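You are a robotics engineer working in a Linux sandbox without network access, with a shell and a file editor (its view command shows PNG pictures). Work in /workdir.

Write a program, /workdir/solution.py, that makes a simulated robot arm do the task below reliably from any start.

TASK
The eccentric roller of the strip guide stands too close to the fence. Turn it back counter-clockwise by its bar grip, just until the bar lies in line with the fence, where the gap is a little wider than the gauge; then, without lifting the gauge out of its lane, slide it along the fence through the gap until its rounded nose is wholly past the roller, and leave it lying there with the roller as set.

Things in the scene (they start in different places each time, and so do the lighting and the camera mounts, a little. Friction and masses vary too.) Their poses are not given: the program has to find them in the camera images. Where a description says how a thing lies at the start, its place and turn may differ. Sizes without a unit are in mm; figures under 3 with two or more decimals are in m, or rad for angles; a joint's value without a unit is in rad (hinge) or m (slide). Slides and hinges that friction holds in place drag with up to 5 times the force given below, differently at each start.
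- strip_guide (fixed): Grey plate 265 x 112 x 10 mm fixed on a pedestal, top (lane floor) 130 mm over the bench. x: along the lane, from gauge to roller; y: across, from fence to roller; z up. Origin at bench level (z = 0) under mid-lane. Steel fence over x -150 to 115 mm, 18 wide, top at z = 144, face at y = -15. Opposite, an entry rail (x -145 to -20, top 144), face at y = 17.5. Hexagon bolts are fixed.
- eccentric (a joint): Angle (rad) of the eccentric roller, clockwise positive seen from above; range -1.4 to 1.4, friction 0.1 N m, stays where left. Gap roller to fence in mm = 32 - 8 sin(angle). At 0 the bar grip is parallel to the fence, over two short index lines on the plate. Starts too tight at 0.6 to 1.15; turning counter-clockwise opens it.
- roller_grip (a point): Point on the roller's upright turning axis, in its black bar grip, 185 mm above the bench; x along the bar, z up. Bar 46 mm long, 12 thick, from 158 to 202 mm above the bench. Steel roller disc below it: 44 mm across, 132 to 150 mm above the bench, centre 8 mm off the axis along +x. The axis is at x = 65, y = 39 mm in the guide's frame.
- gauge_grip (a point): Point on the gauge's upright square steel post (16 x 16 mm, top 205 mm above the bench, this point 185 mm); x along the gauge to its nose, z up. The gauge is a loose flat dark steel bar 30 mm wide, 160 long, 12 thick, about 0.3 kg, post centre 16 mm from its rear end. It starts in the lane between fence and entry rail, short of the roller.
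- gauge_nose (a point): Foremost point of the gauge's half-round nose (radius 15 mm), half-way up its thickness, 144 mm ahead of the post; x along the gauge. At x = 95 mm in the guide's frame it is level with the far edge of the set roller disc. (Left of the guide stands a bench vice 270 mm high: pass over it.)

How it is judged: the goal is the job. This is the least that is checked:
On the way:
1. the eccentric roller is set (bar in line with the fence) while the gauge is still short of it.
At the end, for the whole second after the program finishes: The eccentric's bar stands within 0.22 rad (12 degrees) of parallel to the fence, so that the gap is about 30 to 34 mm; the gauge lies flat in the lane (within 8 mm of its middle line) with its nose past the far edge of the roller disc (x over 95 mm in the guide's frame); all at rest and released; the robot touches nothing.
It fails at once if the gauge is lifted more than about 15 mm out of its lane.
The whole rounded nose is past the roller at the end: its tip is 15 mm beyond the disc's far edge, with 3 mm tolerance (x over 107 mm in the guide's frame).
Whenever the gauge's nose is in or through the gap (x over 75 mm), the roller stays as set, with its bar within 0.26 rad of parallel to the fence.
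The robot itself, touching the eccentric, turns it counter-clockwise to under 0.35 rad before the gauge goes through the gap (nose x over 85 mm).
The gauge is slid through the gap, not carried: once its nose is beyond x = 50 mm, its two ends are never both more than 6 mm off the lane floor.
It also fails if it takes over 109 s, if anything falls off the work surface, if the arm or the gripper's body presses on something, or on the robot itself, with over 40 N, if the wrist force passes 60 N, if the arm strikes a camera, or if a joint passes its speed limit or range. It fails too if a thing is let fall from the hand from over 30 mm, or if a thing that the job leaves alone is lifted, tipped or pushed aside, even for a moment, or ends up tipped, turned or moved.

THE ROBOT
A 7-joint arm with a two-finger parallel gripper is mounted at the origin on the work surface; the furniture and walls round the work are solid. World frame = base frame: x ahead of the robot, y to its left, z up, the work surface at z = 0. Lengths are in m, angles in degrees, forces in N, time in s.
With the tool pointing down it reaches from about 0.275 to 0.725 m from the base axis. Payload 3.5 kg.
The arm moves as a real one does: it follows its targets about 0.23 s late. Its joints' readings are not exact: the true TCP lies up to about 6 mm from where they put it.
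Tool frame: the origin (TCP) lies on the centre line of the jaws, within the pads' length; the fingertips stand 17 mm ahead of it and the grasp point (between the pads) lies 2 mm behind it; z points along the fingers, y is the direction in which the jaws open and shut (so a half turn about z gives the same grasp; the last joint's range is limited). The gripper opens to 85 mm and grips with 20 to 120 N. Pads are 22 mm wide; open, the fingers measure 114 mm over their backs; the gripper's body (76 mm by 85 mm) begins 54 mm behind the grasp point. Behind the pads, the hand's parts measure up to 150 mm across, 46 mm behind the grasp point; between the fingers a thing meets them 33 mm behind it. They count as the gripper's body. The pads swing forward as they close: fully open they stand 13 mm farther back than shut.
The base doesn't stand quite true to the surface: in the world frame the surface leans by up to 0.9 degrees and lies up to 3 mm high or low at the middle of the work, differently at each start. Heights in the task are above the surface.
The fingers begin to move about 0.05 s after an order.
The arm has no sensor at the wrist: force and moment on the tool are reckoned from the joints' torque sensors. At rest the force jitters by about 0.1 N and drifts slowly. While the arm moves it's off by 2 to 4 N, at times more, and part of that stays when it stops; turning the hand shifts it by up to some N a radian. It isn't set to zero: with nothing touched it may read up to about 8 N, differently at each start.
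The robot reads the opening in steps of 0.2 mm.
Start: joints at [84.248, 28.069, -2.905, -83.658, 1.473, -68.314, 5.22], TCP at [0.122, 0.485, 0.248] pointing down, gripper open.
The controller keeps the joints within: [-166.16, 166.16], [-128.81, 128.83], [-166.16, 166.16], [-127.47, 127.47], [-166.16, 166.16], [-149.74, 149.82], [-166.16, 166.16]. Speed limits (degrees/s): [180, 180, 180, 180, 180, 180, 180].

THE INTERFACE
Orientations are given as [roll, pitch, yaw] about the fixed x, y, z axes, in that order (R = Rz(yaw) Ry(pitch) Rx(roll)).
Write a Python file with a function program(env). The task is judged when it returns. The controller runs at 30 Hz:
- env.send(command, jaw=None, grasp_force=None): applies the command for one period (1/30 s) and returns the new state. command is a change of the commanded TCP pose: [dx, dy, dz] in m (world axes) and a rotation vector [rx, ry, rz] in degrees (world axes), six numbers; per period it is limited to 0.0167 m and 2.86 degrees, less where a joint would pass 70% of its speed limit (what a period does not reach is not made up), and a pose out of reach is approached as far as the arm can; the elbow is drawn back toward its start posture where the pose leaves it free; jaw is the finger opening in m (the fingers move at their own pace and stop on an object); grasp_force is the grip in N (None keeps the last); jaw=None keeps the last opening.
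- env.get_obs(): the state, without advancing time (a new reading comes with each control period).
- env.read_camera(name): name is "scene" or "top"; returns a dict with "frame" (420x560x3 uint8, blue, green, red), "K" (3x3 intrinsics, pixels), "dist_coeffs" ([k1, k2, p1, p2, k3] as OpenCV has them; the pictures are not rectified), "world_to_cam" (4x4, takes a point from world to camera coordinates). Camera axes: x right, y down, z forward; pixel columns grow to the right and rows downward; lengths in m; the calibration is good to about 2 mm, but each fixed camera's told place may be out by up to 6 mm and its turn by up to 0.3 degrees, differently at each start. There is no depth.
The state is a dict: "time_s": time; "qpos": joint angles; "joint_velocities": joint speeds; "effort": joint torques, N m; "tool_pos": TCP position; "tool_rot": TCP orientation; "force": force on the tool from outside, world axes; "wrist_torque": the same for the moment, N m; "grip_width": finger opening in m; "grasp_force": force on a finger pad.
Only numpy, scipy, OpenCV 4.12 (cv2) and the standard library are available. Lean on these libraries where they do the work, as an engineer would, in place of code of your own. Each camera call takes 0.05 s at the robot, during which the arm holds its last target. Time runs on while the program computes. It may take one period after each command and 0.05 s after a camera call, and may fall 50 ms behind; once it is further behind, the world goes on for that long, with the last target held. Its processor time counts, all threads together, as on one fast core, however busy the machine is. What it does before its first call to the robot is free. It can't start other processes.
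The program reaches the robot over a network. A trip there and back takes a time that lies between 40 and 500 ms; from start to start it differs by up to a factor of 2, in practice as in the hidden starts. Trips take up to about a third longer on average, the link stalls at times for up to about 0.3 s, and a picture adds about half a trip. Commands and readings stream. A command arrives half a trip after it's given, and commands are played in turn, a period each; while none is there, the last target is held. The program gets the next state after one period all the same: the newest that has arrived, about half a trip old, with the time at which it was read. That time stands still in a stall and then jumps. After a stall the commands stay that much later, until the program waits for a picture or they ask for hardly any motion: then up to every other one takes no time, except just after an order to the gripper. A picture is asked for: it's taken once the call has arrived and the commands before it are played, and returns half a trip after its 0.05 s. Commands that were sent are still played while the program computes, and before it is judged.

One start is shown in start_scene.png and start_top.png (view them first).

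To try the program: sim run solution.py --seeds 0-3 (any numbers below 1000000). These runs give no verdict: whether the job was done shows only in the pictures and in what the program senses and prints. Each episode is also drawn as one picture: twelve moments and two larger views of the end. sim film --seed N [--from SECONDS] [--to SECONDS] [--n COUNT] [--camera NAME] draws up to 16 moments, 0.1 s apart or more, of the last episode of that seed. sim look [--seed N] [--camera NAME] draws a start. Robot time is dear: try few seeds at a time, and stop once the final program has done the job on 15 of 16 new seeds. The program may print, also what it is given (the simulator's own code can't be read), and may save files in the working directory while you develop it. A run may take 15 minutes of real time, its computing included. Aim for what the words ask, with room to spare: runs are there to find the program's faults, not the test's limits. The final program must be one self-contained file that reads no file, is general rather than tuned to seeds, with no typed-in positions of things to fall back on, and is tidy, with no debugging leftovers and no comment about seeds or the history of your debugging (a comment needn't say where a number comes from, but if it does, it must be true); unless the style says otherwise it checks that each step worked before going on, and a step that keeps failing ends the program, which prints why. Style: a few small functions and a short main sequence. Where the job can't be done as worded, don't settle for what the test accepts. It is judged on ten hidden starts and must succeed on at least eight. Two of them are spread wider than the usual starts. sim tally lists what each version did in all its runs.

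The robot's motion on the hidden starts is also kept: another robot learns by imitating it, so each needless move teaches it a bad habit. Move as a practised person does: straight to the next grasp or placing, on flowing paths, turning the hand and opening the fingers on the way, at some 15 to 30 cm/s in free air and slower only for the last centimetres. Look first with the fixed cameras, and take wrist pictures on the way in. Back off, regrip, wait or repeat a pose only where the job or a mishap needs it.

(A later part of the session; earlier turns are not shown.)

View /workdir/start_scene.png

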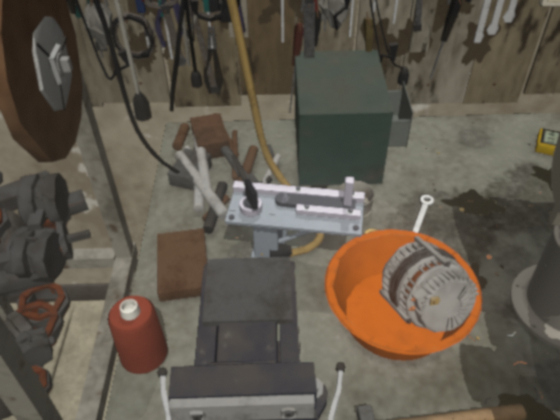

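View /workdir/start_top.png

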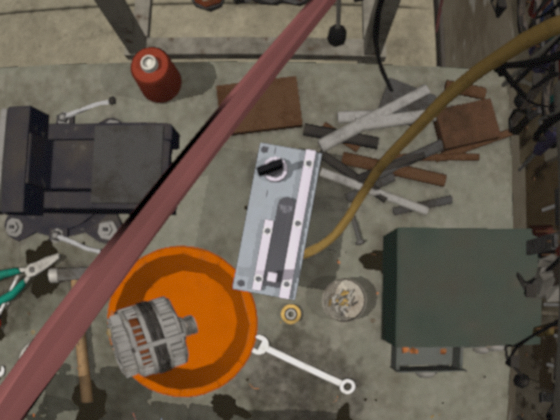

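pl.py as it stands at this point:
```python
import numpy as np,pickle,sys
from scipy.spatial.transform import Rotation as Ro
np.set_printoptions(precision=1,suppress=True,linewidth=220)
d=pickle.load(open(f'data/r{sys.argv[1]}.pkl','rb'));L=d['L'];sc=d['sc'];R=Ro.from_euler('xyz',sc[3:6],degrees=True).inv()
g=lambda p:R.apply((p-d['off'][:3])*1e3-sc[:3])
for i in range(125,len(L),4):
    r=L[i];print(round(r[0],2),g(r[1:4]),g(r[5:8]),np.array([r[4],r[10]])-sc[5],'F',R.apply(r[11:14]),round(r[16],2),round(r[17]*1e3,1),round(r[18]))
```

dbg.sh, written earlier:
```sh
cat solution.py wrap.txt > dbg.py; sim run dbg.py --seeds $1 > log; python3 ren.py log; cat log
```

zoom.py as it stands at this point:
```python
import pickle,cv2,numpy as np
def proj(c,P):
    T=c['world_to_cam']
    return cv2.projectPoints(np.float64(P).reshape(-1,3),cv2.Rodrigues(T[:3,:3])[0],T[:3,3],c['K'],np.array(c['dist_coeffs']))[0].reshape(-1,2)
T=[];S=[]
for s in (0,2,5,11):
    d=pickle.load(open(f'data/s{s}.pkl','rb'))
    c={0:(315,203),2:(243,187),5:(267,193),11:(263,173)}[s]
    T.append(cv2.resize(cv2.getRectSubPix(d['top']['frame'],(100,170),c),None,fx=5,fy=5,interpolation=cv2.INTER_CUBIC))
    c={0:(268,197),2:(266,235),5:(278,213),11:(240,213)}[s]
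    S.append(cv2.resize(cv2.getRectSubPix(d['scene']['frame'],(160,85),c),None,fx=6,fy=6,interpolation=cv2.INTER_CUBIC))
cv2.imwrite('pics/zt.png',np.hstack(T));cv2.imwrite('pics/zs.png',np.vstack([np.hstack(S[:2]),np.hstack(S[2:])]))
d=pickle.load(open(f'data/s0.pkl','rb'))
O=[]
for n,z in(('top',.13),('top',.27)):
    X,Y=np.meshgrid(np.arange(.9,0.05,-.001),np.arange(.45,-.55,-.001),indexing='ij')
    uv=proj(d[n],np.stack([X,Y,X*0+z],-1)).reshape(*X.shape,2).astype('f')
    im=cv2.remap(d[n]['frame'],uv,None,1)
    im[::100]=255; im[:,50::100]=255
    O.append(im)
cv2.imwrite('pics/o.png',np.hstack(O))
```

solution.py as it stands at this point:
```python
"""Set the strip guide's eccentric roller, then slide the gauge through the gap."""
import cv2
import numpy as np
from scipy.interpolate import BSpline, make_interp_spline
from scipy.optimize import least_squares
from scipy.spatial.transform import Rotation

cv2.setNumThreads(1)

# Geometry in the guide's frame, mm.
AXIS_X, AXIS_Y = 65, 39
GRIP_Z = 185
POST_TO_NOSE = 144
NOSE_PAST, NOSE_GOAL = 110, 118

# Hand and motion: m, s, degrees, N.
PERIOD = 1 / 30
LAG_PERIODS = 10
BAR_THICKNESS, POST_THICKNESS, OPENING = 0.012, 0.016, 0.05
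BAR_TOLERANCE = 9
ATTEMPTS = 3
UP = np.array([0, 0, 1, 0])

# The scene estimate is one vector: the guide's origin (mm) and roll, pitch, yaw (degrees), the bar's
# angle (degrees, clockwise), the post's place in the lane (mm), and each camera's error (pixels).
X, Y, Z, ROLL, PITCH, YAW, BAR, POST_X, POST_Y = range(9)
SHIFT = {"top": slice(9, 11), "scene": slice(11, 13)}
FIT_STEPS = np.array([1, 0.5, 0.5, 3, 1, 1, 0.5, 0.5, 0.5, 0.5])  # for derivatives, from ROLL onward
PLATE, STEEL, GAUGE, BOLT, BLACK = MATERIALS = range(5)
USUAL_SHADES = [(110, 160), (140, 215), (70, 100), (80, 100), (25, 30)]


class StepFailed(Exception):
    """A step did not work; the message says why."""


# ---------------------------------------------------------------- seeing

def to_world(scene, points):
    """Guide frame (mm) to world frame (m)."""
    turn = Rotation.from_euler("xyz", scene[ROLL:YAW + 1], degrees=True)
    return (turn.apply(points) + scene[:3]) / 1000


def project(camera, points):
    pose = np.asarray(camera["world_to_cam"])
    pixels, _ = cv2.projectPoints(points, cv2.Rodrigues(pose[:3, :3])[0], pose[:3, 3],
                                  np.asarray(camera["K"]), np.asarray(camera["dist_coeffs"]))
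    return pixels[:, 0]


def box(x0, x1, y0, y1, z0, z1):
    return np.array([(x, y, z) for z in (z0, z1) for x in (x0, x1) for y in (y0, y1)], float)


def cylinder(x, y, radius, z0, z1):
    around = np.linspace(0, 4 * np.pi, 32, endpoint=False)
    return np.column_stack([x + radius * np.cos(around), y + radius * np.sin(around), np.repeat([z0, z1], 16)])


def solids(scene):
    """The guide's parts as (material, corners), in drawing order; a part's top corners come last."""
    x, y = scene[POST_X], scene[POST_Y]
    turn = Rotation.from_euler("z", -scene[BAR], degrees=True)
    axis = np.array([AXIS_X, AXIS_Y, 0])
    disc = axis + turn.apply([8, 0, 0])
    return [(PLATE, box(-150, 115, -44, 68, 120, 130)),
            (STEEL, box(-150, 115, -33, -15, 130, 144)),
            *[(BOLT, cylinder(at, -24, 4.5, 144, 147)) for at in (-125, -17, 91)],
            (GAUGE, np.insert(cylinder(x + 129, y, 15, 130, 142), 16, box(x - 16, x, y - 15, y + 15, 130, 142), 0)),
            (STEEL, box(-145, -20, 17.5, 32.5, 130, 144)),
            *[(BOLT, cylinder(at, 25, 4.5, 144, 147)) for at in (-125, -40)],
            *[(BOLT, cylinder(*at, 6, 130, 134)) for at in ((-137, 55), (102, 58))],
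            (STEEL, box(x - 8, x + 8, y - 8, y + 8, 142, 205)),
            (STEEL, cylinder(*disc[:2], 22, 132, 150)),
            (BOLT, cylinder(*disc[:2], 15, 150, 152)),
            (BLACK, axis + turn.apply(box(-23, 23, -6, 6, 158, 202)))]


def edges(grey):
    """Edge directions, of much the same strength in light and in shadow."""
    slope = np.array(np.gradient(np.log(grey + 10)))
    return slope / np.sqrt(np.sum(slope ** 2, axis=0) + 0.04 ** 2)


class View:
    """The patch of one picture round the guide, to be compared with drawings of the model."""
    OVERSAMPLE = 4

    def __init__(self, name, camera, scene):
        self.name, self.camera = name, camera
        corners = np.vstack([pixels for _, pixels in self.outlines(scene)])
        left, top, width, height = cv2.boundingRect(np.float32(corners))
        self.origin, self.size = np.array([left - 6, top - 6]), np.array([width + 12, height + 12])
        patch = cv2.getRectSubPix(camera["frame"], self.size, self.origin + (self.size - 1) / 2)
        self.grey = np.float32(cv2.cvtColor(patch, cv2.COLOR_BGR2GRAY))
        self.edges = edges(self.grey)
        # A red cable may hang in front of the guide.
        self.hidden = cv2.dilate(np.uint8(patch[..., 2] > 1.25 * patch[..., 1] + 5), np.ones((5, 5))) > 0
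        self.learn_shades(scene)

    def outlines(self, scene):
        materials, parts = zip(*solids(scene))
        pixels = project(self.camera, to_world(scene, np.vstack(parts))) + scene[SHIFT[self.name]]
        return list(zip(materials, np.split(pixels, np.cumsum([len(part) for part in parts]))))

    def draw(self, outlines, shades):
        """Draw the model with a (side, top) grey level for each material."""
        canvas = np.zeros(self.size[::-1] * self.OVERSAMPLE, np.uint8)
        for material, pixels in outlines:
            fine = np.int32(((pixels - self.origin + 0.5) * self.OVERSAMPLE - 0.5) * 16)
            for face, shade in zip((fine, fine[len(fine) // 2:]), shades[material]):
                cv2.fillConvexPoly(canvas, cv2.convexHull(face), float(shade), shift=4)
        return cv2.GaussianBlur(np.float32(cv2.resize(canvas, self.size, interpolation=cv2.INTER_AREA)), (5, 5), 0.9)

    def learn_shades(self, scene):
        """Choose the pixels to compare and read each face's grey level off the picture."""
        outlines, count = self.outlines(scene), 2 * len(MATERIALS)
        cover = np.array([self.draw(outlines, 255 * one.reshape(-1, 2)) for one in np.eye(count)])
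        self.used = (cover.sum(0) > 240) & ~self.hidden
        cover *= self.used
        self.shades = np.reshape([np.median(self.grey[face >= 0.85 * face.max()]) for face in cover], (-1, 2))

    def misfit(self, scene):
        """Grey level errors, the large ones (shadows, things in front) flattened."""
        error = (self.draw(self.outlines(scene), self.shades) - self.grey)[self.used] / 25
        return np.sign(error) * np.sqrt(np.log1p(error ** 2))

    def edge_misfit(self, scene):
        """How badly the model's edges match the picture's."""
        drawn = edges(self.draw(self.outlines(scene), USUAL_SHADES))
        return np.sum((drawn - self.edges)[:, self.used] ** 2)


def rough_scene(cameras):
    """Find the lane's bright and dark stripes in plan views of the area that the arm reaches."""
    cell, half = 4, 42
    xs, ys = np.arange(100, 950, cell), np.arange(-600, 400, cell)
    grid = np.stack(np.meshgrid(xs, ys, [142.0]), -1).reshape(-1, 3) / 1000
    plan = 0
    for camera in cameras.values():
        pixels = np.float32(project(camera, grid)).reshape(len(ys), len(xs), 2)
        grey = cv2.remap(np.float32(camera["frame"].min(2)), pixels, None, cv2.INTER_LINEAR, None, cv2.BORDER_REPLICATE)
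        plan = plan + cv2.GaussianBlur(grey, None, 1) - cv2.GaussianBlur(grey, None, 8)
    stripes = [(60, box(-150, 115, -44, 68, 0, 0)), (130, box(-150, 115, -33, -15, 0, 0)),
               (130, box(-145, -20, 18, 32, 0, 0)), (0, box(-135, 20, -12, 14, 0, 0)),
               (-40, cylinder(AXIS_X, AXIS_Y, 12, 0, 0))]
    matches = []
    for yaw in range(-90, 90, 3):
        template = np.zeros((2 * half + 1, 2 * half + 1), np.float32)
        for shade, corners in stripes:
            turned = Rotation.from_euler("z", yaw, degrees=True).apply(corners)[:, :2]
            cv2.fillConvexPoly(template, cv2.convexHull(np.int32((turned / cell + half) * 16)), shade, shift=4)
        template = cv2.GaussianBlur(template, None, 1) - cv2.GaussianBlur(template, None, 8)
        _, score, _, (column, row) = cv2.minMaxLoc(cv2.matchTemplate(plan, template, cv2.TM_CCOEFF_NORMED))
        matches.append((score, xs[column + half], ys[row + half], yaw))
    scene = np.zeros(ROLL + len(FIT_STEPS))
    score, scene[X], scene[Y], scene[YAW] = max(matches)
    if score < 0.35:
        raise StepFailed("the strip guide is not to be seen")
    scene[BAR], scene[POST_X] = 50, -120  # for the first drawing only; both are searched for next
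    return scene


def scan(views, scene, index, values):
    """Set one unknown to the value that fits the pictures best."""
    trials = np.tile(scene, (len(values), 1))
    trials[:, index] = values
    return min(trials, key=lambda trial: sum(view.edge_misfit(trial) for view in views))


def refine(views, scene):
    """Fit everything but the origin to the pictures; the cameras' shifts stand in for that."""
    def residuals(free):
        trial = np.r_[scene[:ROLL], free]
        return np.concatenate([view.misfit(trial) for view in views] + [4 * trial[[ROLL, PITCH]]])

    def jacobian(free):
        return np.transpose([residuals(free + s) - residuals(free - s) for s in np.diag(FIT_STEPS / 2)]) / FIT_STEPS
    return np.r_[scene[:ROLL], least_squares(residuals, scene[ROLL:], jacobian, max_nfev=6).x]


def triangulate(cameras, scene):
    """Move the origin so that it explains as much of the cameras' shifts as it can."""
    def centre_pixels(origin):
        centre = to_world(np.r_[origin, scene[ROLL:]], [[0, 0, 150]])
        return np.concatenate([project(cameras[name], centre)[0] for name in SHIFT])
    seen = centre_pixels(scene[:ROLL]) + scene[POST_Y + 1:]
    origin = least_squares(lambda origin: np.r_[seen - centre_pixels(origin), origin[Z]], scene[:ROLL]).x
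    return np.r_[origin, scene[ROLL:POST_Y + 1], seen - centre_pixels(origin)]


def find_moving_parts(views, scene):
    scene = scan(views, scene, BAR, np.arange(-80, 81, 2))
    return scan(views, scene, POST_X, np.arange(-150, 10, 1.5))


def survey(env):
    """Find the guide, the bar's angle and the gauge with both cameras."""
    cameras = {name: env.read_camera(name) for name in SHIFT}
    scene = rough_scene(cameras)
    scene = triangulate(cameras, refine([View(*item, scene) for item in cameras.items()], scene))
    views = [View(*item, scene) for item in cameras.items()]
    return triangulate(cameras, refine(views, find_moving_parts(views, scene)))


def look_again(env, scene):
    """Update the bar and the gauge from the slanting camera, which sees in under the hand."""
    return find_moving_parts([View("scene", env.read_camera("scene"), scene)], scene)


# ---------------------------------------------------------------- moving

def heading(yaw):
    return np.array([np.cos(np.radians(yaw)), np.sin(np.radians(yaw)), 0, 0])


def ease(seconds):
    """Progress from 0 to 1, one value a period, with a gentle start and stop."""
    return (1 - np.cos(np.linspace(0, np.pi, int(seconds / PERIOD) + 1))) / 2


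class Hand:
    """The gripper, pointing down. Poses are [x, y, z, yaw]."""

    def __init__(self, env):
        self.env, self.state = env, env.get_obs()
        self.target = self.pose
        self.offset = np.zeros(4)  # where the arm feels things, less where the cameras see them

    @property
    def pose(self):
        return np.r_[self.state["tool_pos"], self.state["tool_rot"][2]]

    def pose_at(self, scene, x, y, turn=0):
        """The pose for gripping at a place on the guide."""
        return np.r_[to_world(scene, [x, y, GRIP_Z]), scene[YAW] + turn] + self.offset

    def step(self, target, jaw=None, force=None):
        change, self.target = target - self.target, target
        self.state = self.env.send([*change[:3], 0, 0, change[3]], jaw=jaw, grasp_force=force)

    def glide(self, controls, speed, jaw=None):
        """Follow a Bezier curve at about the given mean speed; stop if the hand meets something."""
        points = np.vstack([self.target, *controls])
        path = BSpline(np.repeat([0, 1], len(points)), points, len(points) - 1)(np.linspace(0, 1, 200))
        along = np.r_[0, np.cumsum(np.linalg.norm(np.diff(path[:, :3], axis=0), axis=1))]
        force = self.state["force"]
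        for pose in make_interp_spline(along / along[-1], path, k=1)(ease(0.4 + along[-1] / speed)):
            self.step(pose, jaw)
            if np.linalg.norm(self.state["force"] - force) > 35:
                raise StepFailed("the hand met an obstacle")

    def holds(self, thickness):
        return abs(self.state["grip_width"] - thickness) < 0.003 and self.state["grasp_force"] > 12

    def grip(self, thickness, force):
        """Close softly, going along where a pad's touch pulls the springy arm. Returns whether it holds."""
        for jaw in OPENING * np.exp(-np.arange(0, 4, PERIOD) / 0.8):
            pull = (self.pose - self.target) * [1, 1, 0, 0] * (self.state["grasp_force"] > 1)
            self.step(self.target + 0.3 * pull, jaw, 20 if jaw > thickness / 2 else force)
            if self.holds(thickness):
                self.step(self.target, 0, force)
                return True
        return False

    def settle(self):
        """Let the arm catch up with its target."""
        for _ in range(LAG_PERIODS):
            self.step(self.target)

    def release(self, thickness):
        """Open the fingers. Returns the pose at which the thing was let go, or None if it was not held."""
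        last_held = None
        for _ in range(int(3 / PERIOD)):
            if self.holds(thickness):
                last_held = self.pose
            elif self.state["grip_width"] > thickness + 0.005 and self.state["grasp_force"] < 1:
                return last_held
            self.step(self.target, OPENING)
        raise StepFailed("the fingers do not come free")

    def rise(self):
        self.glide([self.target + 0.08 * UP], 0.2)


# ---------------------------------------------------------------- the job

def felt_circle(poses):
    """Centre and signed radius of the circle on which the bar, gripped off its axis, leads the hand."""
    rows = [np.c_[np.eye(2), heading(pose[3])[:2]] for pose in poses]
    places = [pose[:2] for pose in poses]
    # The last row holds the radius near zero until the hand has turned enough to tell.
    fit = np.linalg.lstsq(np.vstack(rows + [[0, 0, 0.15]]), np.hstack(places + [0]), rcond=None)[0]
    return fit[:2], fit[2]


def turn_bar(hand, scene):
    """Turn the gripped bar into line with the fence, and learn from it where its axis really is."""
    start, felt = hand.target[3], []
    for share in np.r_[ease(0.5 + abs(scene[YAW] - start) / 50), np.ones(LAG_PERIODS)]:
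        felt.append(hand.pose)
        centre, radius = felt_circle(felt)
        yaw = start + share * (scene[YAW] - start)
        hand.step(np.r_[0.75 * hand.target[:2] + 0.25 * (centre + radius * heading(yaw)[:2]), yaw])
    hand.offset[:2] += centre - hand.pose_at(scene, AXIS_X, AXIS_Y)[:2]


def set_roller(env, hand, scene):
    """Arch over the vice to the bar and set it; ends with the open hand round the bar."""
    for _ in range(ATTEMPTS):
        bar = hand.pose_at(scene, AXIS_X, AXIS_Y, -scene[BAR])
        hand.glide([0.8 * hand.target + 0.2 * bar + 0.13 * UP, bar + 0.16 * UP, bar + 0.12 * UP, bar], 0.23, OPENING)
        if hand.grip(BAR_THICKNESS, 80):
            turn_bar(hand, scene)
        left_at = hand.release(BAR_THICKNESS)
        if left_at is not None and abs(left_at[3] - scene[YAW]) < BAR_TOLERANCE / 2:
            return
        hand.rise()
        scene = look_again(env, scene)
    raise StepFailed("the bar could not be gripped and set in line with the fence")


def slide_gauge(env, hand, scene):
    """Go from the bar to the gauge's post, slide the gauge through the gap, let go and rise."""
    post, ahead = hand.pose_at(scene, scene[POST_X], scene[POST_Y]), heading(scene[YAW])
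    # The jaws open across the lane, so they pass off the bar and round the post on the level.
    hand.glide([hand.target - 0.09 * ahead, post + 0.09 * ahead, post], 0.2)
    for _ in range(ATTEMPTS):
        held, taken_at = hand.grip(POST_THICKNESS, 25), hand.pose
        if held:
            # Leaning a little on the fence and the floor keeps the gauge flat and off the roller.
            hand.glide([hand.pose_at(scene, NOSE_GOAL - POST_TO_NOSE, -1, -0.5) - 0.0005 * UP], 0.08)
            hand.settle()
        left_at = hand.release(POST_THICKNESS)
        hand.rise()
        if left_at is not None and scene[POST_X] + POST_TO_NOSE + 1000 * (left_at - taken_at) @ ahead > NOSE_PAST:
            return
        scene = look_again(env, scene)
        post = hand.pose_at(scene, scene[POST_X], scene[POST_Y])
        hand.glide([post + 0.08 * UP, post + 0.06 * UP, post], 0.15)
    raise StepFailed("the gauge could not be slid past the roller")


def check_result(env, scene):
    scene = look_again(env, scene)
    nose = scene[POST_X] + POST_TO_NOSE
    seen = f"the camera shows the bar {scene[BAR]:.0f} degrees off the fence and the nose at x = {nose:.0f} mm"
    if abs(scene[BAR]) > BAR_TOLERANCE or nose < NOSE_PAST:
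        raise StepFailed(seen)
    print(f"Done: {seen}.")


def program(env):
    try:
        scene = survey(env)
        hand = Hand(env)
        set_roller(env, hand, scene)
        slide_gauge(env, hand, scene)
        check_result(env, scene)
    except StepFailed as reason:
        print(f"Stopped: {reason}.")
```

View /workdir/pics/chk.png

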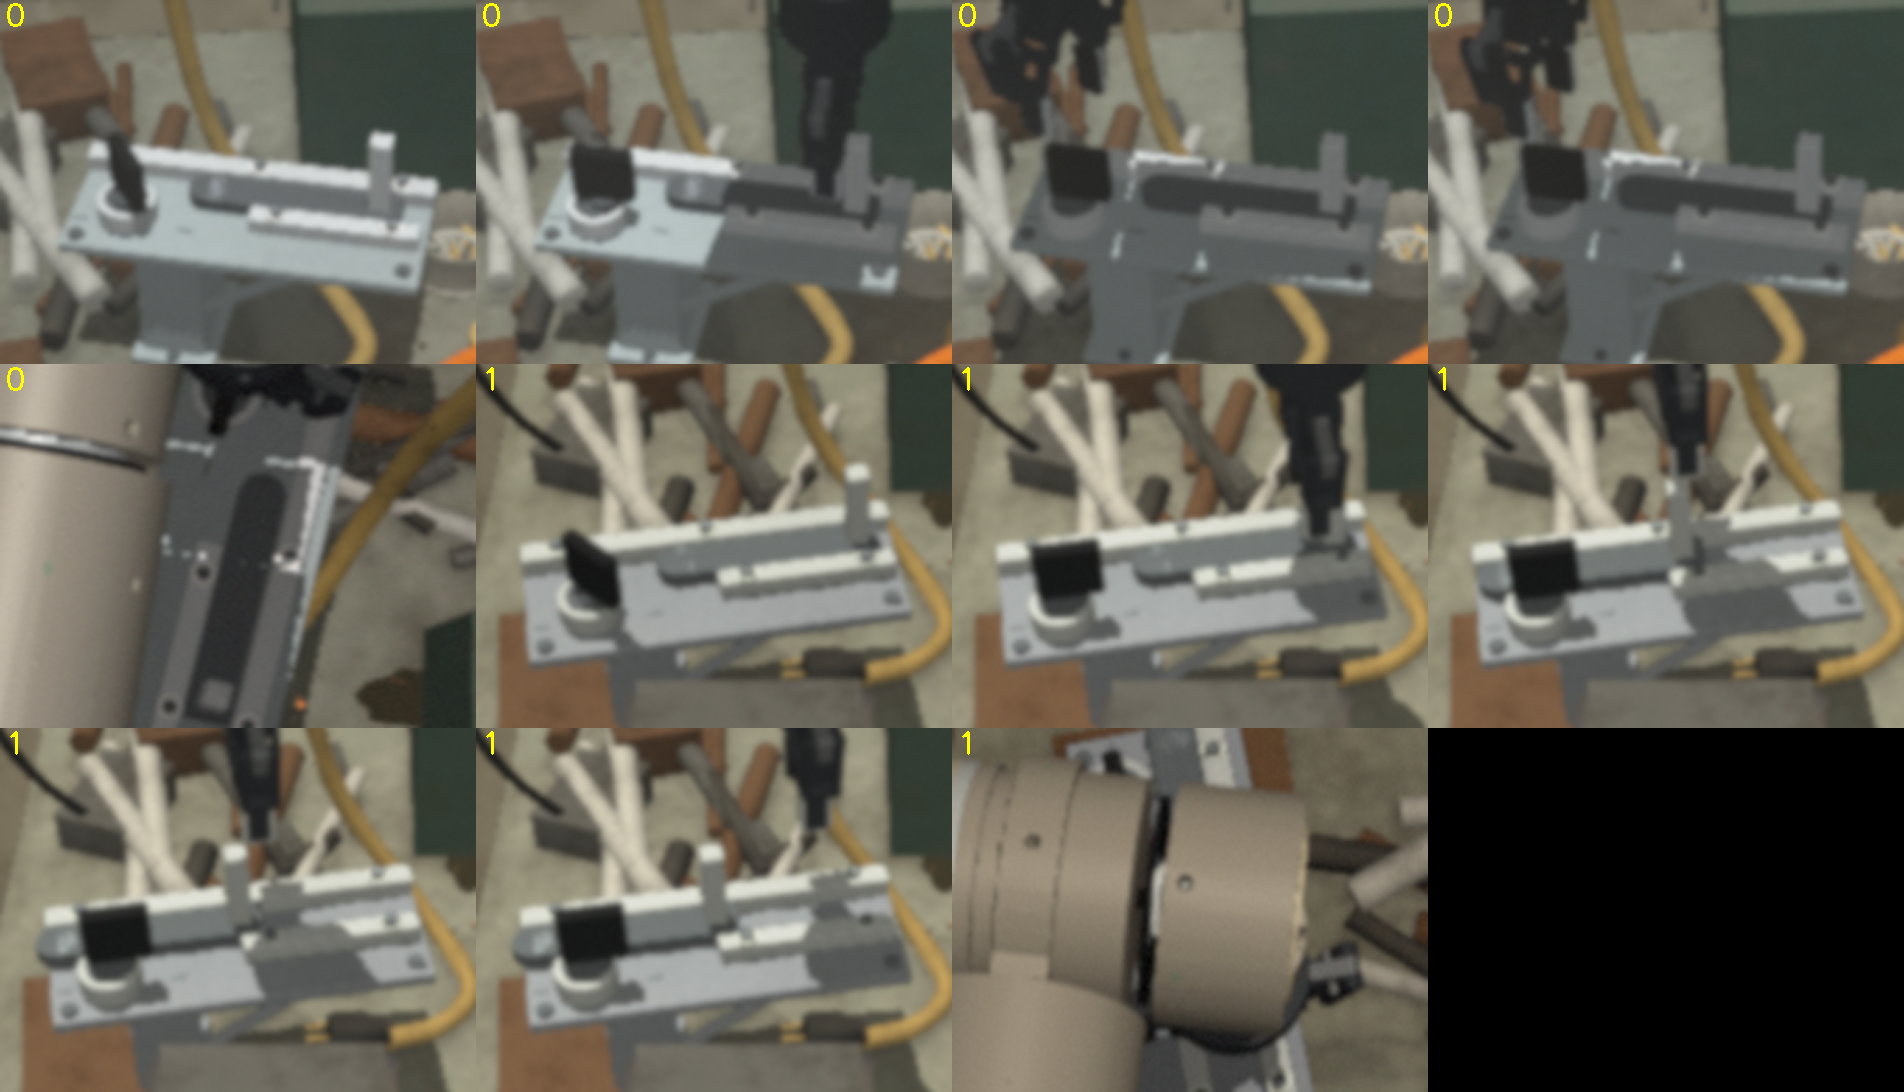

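```bash
cd /workdir; python3 - <<'E'
s=open('solution.py').read()
s=s.replace('''        hand.step(np.r_[0.75 * hand.target[:2] + 0.25 * (centre + radius * heading(yaw)[:2]), yaw])
''','''        place = centre + radius * heading(yaw)[:2]
        hand.step(np.r_[0.75 * hand.target[:2] + 0.25 * place, hand.target[2], yaw])
''')
open('solution.py','w').write(s)
E
cat > mock.py <<'E'
import pickle,numpy as np,solution as V
class E:
    def __init__(s,miss):s.d=pickle.load(open('data/s0.pkl','rb'));s.p=np.array([.122,.485,.248,76.]);s.j=.085;s.f=0;s.n=0;s.miss=miss;s.mx=np.zeros(2)
    def read_camera(s,n):return s.d[n]
    def get_obs(s):return dict(tool_pos=s.p[:3].copy(),tool_rot=[180,0,s.p[3]],force=np.zeros(3),grip_width=s.j,grasp_force=s.f,time_s=s.n/30)
    def send(s,c,jaw=None,grasp_force=None):
        s.p+=np.r_[c[:3],c[5]];s.n+=1;s.mx=np.maximum(s.mx,[np.linalg.norm(c[:3]),abs(c[5])])
        if jaw is not None:
            t=.012 if s.p[0]>.58 else .016
            if s.miss==t:t=-1
            s.j=max(jaw,t);s.f=20*(jaw<t)
        return s.get_obs()
for m in(0,.012,.016):e=E(m);V.program(e);print(e.n/30,e.mx*30)
E
python3 mock.py && rm data/r*.pkl && sh dbg.sh 0-1 && python3 pl.py 1 | tail -n +8 && python3 pl.py 0 | tail -28
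```

```text
Stopped: the camera shows the bar 56 degrees off the fence and the nose at x = 32 mm.
12.8 [ 0.33157316 54.89626775]
Stopped: the bar could not be gripped and set in line with the fence.
21.966666666666665 [ 0.33157316 54.89626775]
Stopped: the gauge could not be slid past the roller.
26.6 [ 0.33157316 54.89626775]
seed 0: ran (19.65 s, 0.84 s of it while the program computed)
  peaks (forces smoothed over 0.04 s; joint_speed as a share of its limit): {'wrist_N': 27.48, 'joint_speed': 0.29}
  printed:
    [ 555.9 -240.7    0.2    0.1    0.7  -14.4   53.5 -112.4   -0.3   -0.1   -2.4    2.9   -0.3]
    offset [ 2.3 -3.9  0.   0. ]
    Done: the camera shows the bar 2 degrees off the fence and the nose at x = 120 mm.
    ID 63453202
seed 1: ran (18.69 s, 0.78 s of it while the program computed)
  peaks (forces smoothed over 0.04 s; joint_speed as a share of its limit): {'wrist_N': 23.47, 'joint_speed': 0.41}
  printed:
    [ 652.6 -131.4   -0.3    0.5    0.6   10.1   55.9 -122.4    0.9    0.5    2.1   -2.3    0.5]
    offset [  3.  -11.2   0.    0. ]
    Done: the camera shows the bar -4 degrees off the fence and the nose at x = 117 mm.
    ID 60206695
seed 0 drawn, picture: /workdir/pics/film_23_0.png
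seed 1 drawn, picture: /workdir/pics/film_23_1.png
2 run
6.73 [ 64.   50.6 184.9] [ 64.4  50.9 186.8] [-55.9 -55.8] F [-8.2  2.  -1.1] -0.6 34.9 0
6.9 [ 64.   50.6 184.9] [ 64.5  50.9 186.7] [-55.9 -55.8] F [-8.   2.1 -1. ] -0.58 28.4 0
7.01 [ 63.9  50.5 184.9] [ 63.8  50.3 186.8] [-55.9 -55.8] F [-10.7   0.7   0.1] -0.47 24.9 2
7.16 [ 63.6  50.1 184.9] [ 62.2  49.2 186.9] [-55.9 -55.8] F [-18.8  -0.5   3.4] -0.5 20.6 6
7.3 [ 62.2  49.2 184.9] [ 60.9  48.2 187. ] [-55.9 -55.9] F [-24.5  -2.    3.9] -0.51 17.3 7
7.42 [ 61.   48.3 184.9] [ 60.1  47.7 187. ] [-55.9 -55.9] F [-26.9  -1.8   5.6] -0.47 15.3 9
7.57 [ 60.2  47.7 184.9] [ 59.4  47.2 187. ] [-55.9 -55.9] F [-29.6  -0.7   6.4] -0.38 12.8 19
7.69 [ 59.7  47.3 184.9] [ 59.4  47.2 187. ] [-55.4 -55.9] F [-28.7  -0.9   6.6] -0.37 12.6 19
7.82 [ 59.5  47.2 184.9] [ 59.3  47.1 187.1] [-53.  -55.9] F [-25.   -0.2   6.2] -0.38 12.6 19
7.95 [ 59.4  47.2 184.9] [ 59.4  47.3 187.2] [-49.  -55.8] F [-20.5  -0.3   5. ] -0.38 11.1 79
8.1 [ 59.4  47.2 184.9] [ 59.3  47.2 187.2] [-43.5 -55.7] F [-15.9   1.    4.9] -0.42 11.1 78
8.22 [ 59.4  47.2 184.9] [ 59.3  47.2 187.2] [-36.9 -55.4] F [-13.5   1.9   4.2] -0.65 11.0 76
8.36 [ 59.4  47.2 184.9] [ 59.1  47.2 187.2] [-29.8 -53.9] F [-14.3   1.6   4.3] -1.1 11.0 77
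8.48 [ 59.   46.7 184.9] [ 58.7  46.9 187.2] [-22.5 -51.1] F [-15.2   2.4   4.3] -1.05 11.0 77
8.61 [ 57.9  45.2 184.9] [ 58.2  46.3 187.2] [-15.6 -46.6] F [-17.2   2.    4.2] -1.0 11.0 77
8.77 [ 56.7  43.3 184.9] [ 57.4  45.4 187.2] [ -9.5 -39.7] F [-18.7   0.3   3.5] -0.9 11.0 77
8.9 [ 55.9  41.6 184.9] [ 56.7  44.5 187.2] [ -4.7 -33. ] F [-22.1  -3.    4.3] -1.05 11.0 77
9.03 [ 55.5  40.4 184.9] [ 56.1  43.4 187.2] [ -1.5 -26. ] F [-21.4  -4.9   2.1] -0.95 11.0 77
9.14 [ 55.3  39.7 184.9] [ 55.7  42.4 187.2] [ -0.1 -20.3] F [-19.8  -6.3   2.9] -0.99 11.0 77
9.29 [ 55.2  39.4 184.9] [ 55.3  41.2 187.2] [  0.  -13.1] F [-16.   -3.    0.9] -0.72 11.0 77
9.43 [ 55.1  39.2 184.9] [ 55.1  40.2 187.2] [ 0.  -7.5] F [-13.   -4.5  -0.1] -0.82 11.0 77
9.54 [ 55.1  39.1 184.9] [ 55.   39.6 187.2] [ 0.  -4.3] F [-11.2  -3.1   0.4] -0.72 11.0 77
9.69 [ 55.1  39.1 184.9] [ 55.   39.1 187.2] [ 0.  -1.6] F [-9.7 -2.3  1.5] -0.67 11.0 77
9.83 [ 55.1  39.1 184.9] [ 55.   38.9 187.2] [ 0.  -0.5] F [-11.6  -3.    2.1] -0.73 11.0 78
9.96 [ 55.1  39.1 184.9] [ 55.2  38.9 187.2] [ 0.  -0.1] F [ -8.1  -5.7 -11.9] -0.41 11.6 39
10.09 [ 54.8  39.1 184.9] [ 56.1  39.6 187.4] [0.  0.2] F [-6.4 -2.7 -1.2] -0.4 30.5 0
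10.21 [ 47.8  39.  184.8] [ 56.   38.4 187.9] [0.  0.1] F [-5.7 -3.5 -1.3] -0.39 48.0 0
10.32 [ 32.1  38.1 184.7] [ 56.3  38.9 187.6] [0.  0.1] F [-5.8 -3.4 -1.4] -0.4 50.0 0
10.48 [  9.6  34.9 184.6] [ 55.9  39.4 186.8] [0.  0.1] F [-5.4 -3.5 -0.8] -0.4 50.0 0
10.59 [-16.8  27.  184.8] [ 55.6  39.5 186.6] [0.  0.1] F [-5.1 -3.5 -0.8] -0.4 50.0 0
10.76 [-43.8  15.6 185.1] [ 50.7  40.2 184.2] [0.  0.2] F [-4.2 -4.6 -1.8] -0.46 50.0 0
10.89 [-70.5   6.6 185.3] [ 39.7  41.  184.8] [0.  0.4] F [-2.8 -3.  -1.4] -0.34 50.0 0
11.01 [-94.3   2.3 185.2] [ 23.9  38.8 185.6] [0.  0.5] F [-3.6 -3.  -1.8] -0.34 50.0 0
11.15 [-112.     1.1  185.1] [ -0.8  32.7 186.4] [0.  0.6] F [-4.4 -3.9 -2.1] -0.45 50.0 0
11.28 [-121.3    0.9  185. ] [-27.   22.7 187.1] [0.  0.5] F [-5.2 -4.5 -2. ] -0.47 50.0 0
11.43 [-122.4    0.9  185. ] [-57.   11.6 187.6] [0.  0.4] F [-5.5 -3.9 -2.2] -0.42 50.0 0
11.54 [-122.4    0.9  185. ] [-77.4   6.5 187.9] [0.  0.3] F [-5.2 -2.7 -2.1] -0.29 50.0 0
11.68 [-122.4    0.9  185. ] [-98.2   3.3 188.2] [0.  0.2] F [-5.6 -4.  -2.8] -0.42 50.0 0
11.83 [-122.4    0.9  185. ] [-113.9    2.1  188.3] [0.  0.2] F [-6.3 -4.4 -1.6] -0.49 48.8 0
11.96 [-122.4    0.9  185. ] [-118.8    1.4  187.5] [0.  0.2] F [-5.  -4.2 -1.7] -0.44 42.0 0
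12.09 [-122.4    0.9  185. ] [-120.9    0.7  186.8] [0.  0.1] F [-5.1 -4.7 -1.3] -0.47 35.4 0
12.22 [-122.4    0.9  185. ] [-121.4    0.9  186.9] [0.  0.1] F [-5.  -4.3 -1.3] -0.46 29.9 0
12.36 [-122.4    0.9  185. ] [-121.9    1.2  187. ] [0.  0.1] F [-5.1 -4.6 -1.2] -0.49 25.2 0
12.47 [-122.4    0.9  185. ] [-122.3    1.4  187.1] [0.  0.1] F [-5.2 -4.5 -0.7] -0.48 22.1 0
12.6 [-122.4    0.9  185. ] [-122.3    1.4  187. ] [0.  0.1] F [-5.6 -4.1 -0.4] -0.46 18.6 0
12.7 [-122.4    0.9  185. ] [-121.9    1.3  186.9] [0.  0.1] F [-6.  -3.2  0.5] -0.43 16.4 0
12.89 [-122.3    0.9  185. ] [-121.7    1.2  186.9] [-0.   0.1] F [-7.1 -2.9  2.2] -0.42 15.8 20
13.02 [-119.9    0.8  185. ] [-121.6    1.1  186.9] [-0.   0.2] F [-7.4 -3.   3.1] -0.42 15.8 20
13.16 [-114.3    0.7  185. ] [-121.6    1.1  186.9] [-0.   0.1] F [-7.  -3.4  3.1] -0.41 15.8 20
13.29 [-106.     0.6  184.9] [-121.6    1.1  186.9] [-0.1  0.1] F [-6.7 -3.4  3.8] -0.41 15.6 25
13.39 [-95.5   0.3 184.9] [-121.6    1.1  186.9] [-0.1  0.1] F [-6.8 -3.5  3.9] -0.39 15.6 25
13.55 [-83.6   0.1 184.8] [-120.4    1.   186.9] [-0.2  0.1] F [-7.8 -3.   4.2] -0.38 15.6 25
13.65 [-71.1  -0.1 184.7] [-117.8    0.7  186.9] [-0.3  0. ] F [-8.3 -3.1  3.4] -0.43 15.6 25
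13.82 [-58.7  -0.4 184.7] [-109.1    0.5  186.9] [-0.3 -0.1] F [-8.  -2.5  3.9] -0.35 15.6 26
13.94 [-47.4  -0.6 184.6] [-101.1    0.3  186.9] [-0.4 -0.1] F [-9.5 -2.7  4.5] -0.39 15.6 26
14.1 [-38.   -0.8 184.6] [-88.    0.2 186.9] [-0.4 -0.1] F [-10.3  -1.3   8.4] -0.38 15.6 26
14.2 [-31.   -0.9 184.5] [-78.9   0.2 186.9] [-0.5 -0.1] F [-9.4 -0.4 10.3] -0.32 15.6 26
14.35 [-26.9  -1.  184.5] [-65.    0.2 186.9] [-0.5 -0.2] F [-11.7  -0.3  12.8] -0.41 15.6 27
14.49 [-26.   -1.  184.5] [-52.6   0.1 186.8] [-0.5 -0.2] F [-12.3   1.2  14.3] -0.33 15.6 27
14.63 [-26.   -1.  184.5] [-41.8   0.1 186.8] [-0.5 -0.2] F [-11.7   2.6  16.4] -0.21 15.6 27
14.75 [-26.   -1.  184.5] [-34.8   0.1 186.8] [-0.5 -0.3] F [-11.9   2.   17.9] -0.28 15.6 28
14.9 [-26.   -1.  184.5] [-28.8   0.  186.8] [-0.5 -0.3] F [-12.7   3.7  18.8] -0.17 15.6 28
14.97 [-26.   -1.  184.5] [-27.3   0.  186.8] [-0.5 -0.3] F [-13.2   3.2  19.4] -0.23 15.6 28
15.15 [-26.   -1.  184.5] [-25.8   0.  186.8] [-0.5 -0.3] F [-13.5   2.2  18.5] -0.3 15.6 28
15.27 [-26.   -1.  184.8] [-26.3   0.1 184.3] [-0.5 -0.4] F [-7.2 -2.6 -3.4] -0.37 26.6 0
15.42 [-26.1  -0.9 192.8] [-25.9   0.  184.5] [-0.5 -0.4] F [-6.  -3.1 -1.7] -0.39 48.6 0
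15.53 [-26.3  -0.8 209.2] [-25.9  -0.2 184.5] [-0.5 -0.4] F [-5.9 -3.4 -2.2] -0.41 50.0 0
15.7 [-26.5  -0.6 229.7] [-26.   -0.3 184.6] [-0.5 -0.4] F [-6.7 -3.7 -2.6] -0.44 50.0 0
15.79 [-26.7  -0.5 248.8] [-25.6  -0.3 185.5] [-0.5 -0.4] F [-6.9 -3.  -3.1] -0.4 50.0 0
15.97 [-26.8  -0.4 261.4] [-25.4   0.3 192.3] [-0.5 -0.3] F [-7.3 -3.2 -3.5] -0.43 50.0 0
12.94 [-112.4   -0.3  185. ] [-110.9    0.5  189.3] [ 0.  -0.1] F [11.7 -2.4 -5.9] -0.57 27.2 0
13.12 [-112.4   -0.3  185. ] [-111.4    0.5  189.5] [ 0.  -0.1] F [11.9 -2.3 -5.8] -0.58 21.9 0
13.24 [-112.4   -0.3  185. ] [-111.7    0.5  189.6] [ 0.  -0.1] F [11.8 -2.6 -5.9] -0.58 18.6 0
13.34 [-112.4   -0.3  185. ] [-112.     0.4  189.4] [ 0.  -0.1] F [10.8 -3.6 -5.4] -0.54 16.4 0
13.51 [-112.3   -0.3  185. ] [-111.5    0.4  189.4] [-0.  -0.1] F [ 7.9 -2.5 -0.4] -0.45 15.8 21
13.65 [-109.6   -0.3  185. ] [-111.3    0.3  189.4] [-0.  -0.1] F [ 7.8 -2.5  0.3] -0.45 15.8 21
13.75 [-103.8   -0.3  185. ] [-111.3    0.3  189.4] [-0.  -0.1] F [ 7.9 -2.5  0.3] -0.45 15.8 21
13.92 [-95.1  -0.4 184.9] [-111.2    0.3  189.4] [-0.1 -0.1] F [ 7.6 -2.3  0.7] -0.44 15.6 25
14.06 [-84.3  -0.5 184.8] [-111.2    0.3  189.4] [-0.2 -0.1] F [ 7.2 -2.2  0.9] -0.42 15.6 25
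14.15 [-72.3  -0.6 184.8] [-111.     0.3  189.4] [-0.2 -0.1] F [ 7.5 -2.3 -0.1] -0.45 15.6 25
14.32 [-60.   -0.7 184.7] [-108.2    0.1  189.5] [-0.3 -0.1] F [ 6.6 -2.8 -0.7] -0.41 15.6 25
14.44 [-48.5  -0.8 184.6] [-103.2    0.4  189.5] [-0.4 -0.2] F [ 6.6 -4.1  0.5] -0.45 15.6 25
14.56 [-38.6  -0.9 184.6] [-96.    0.8 189.6] [-0.4 -0.2] F [ 5.  -4.2  2.5] -0.37 15.6 25
14.72 [-31.3  -1.  184.5] [-84.    0.5 189.7] [-0.5 -0.2] F [ 4.4 -2.7  5.3] -0.38 15.6 26
14.84 [-27.   -1.  184.5] [-73.1   0.3 189.8] [-0.5 -0.3] F [ 4.4 -3.3  8.7] -0.4 15.6 26
14.98 [-26.   -1.  184.5] [-60.4   0.1 190. ] [-0.5 -0.3] F [ 3.1 -2.7 11.4] -0.34 15.6 27
15.1 [-26.   -1.  184.5] [-50.4   0.  190.1] [-0.5 -0.4] F [ 2.3 -2.7 15.2] -0.27 15.6 27
15.21 [-26.   -1.  184.5] [-42.1  -0.  190.1] [-0.5 -0.4] F [ 2.  -3.2 18. ] -0.27 15.6 27
15.39 [-26.   -1.  184.5] [-31.5  -0.1 190.3] [-0.5 -0.4] F [ 1.6 -2.6 18.8] -0.22 15.6 28
15.49 [-26.   -1.  184.5] [-27.9  -0.1 190.3] [-0.5 -0.4] F [ 0.7 -2.6 19.9] -0.16 15.6 28
15.66 [-26.   -1.  184.5] [-25.6  -0.1 190.3] [-0.5 -0.4] F [ 2.1 -2.2 19. ] -0.24 15.6 28
15.76 [-26.   -1.  184.5] [-24.7   0.1 189.8] [-0.5 -0.6] F [13.2 -3.7 -6. ] -0.48 18.1 0
15.85 [-26.   -1.  184.8] [-25.5   1.  187.2] [-0.5 -0.5] F [ 8.8 -3.7 -6.8] -0.44 31.5 0
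16.03 [-26.1  -1.  192.8] [-25.3   0.2 187.4] [-0.5 -0.6] F [ 9.1 -2.6 -6.5] -0.44 50.0 0
16.18 [-26.3  -1.  209.2] [-25.3  -0.1 187.3] [-0.5 -0.6] F [ 8.8 -2.6 -6.8] -0.44 50.0 0
16.32 [-26.5  -0.9 229.7] [-25.2  -0.2 187.6] [-0.5 -0.6] F [ 8.4 -2.6 -6.3] -0.42 50.0 0
16.4 [-26.8  -0.9 248.8] [-25.   -0.3 188.1] [-0.5 -0.6] F [ 8.2 -3.  -6.4] -0.41 50.0 0
16.55 [-26.9  -0.9 261.4] [-25.5  -0.2 189.4] [-0.5 -0.6] F [ 9.2 -2.2 -7.3] -0.46 50.0 0
```

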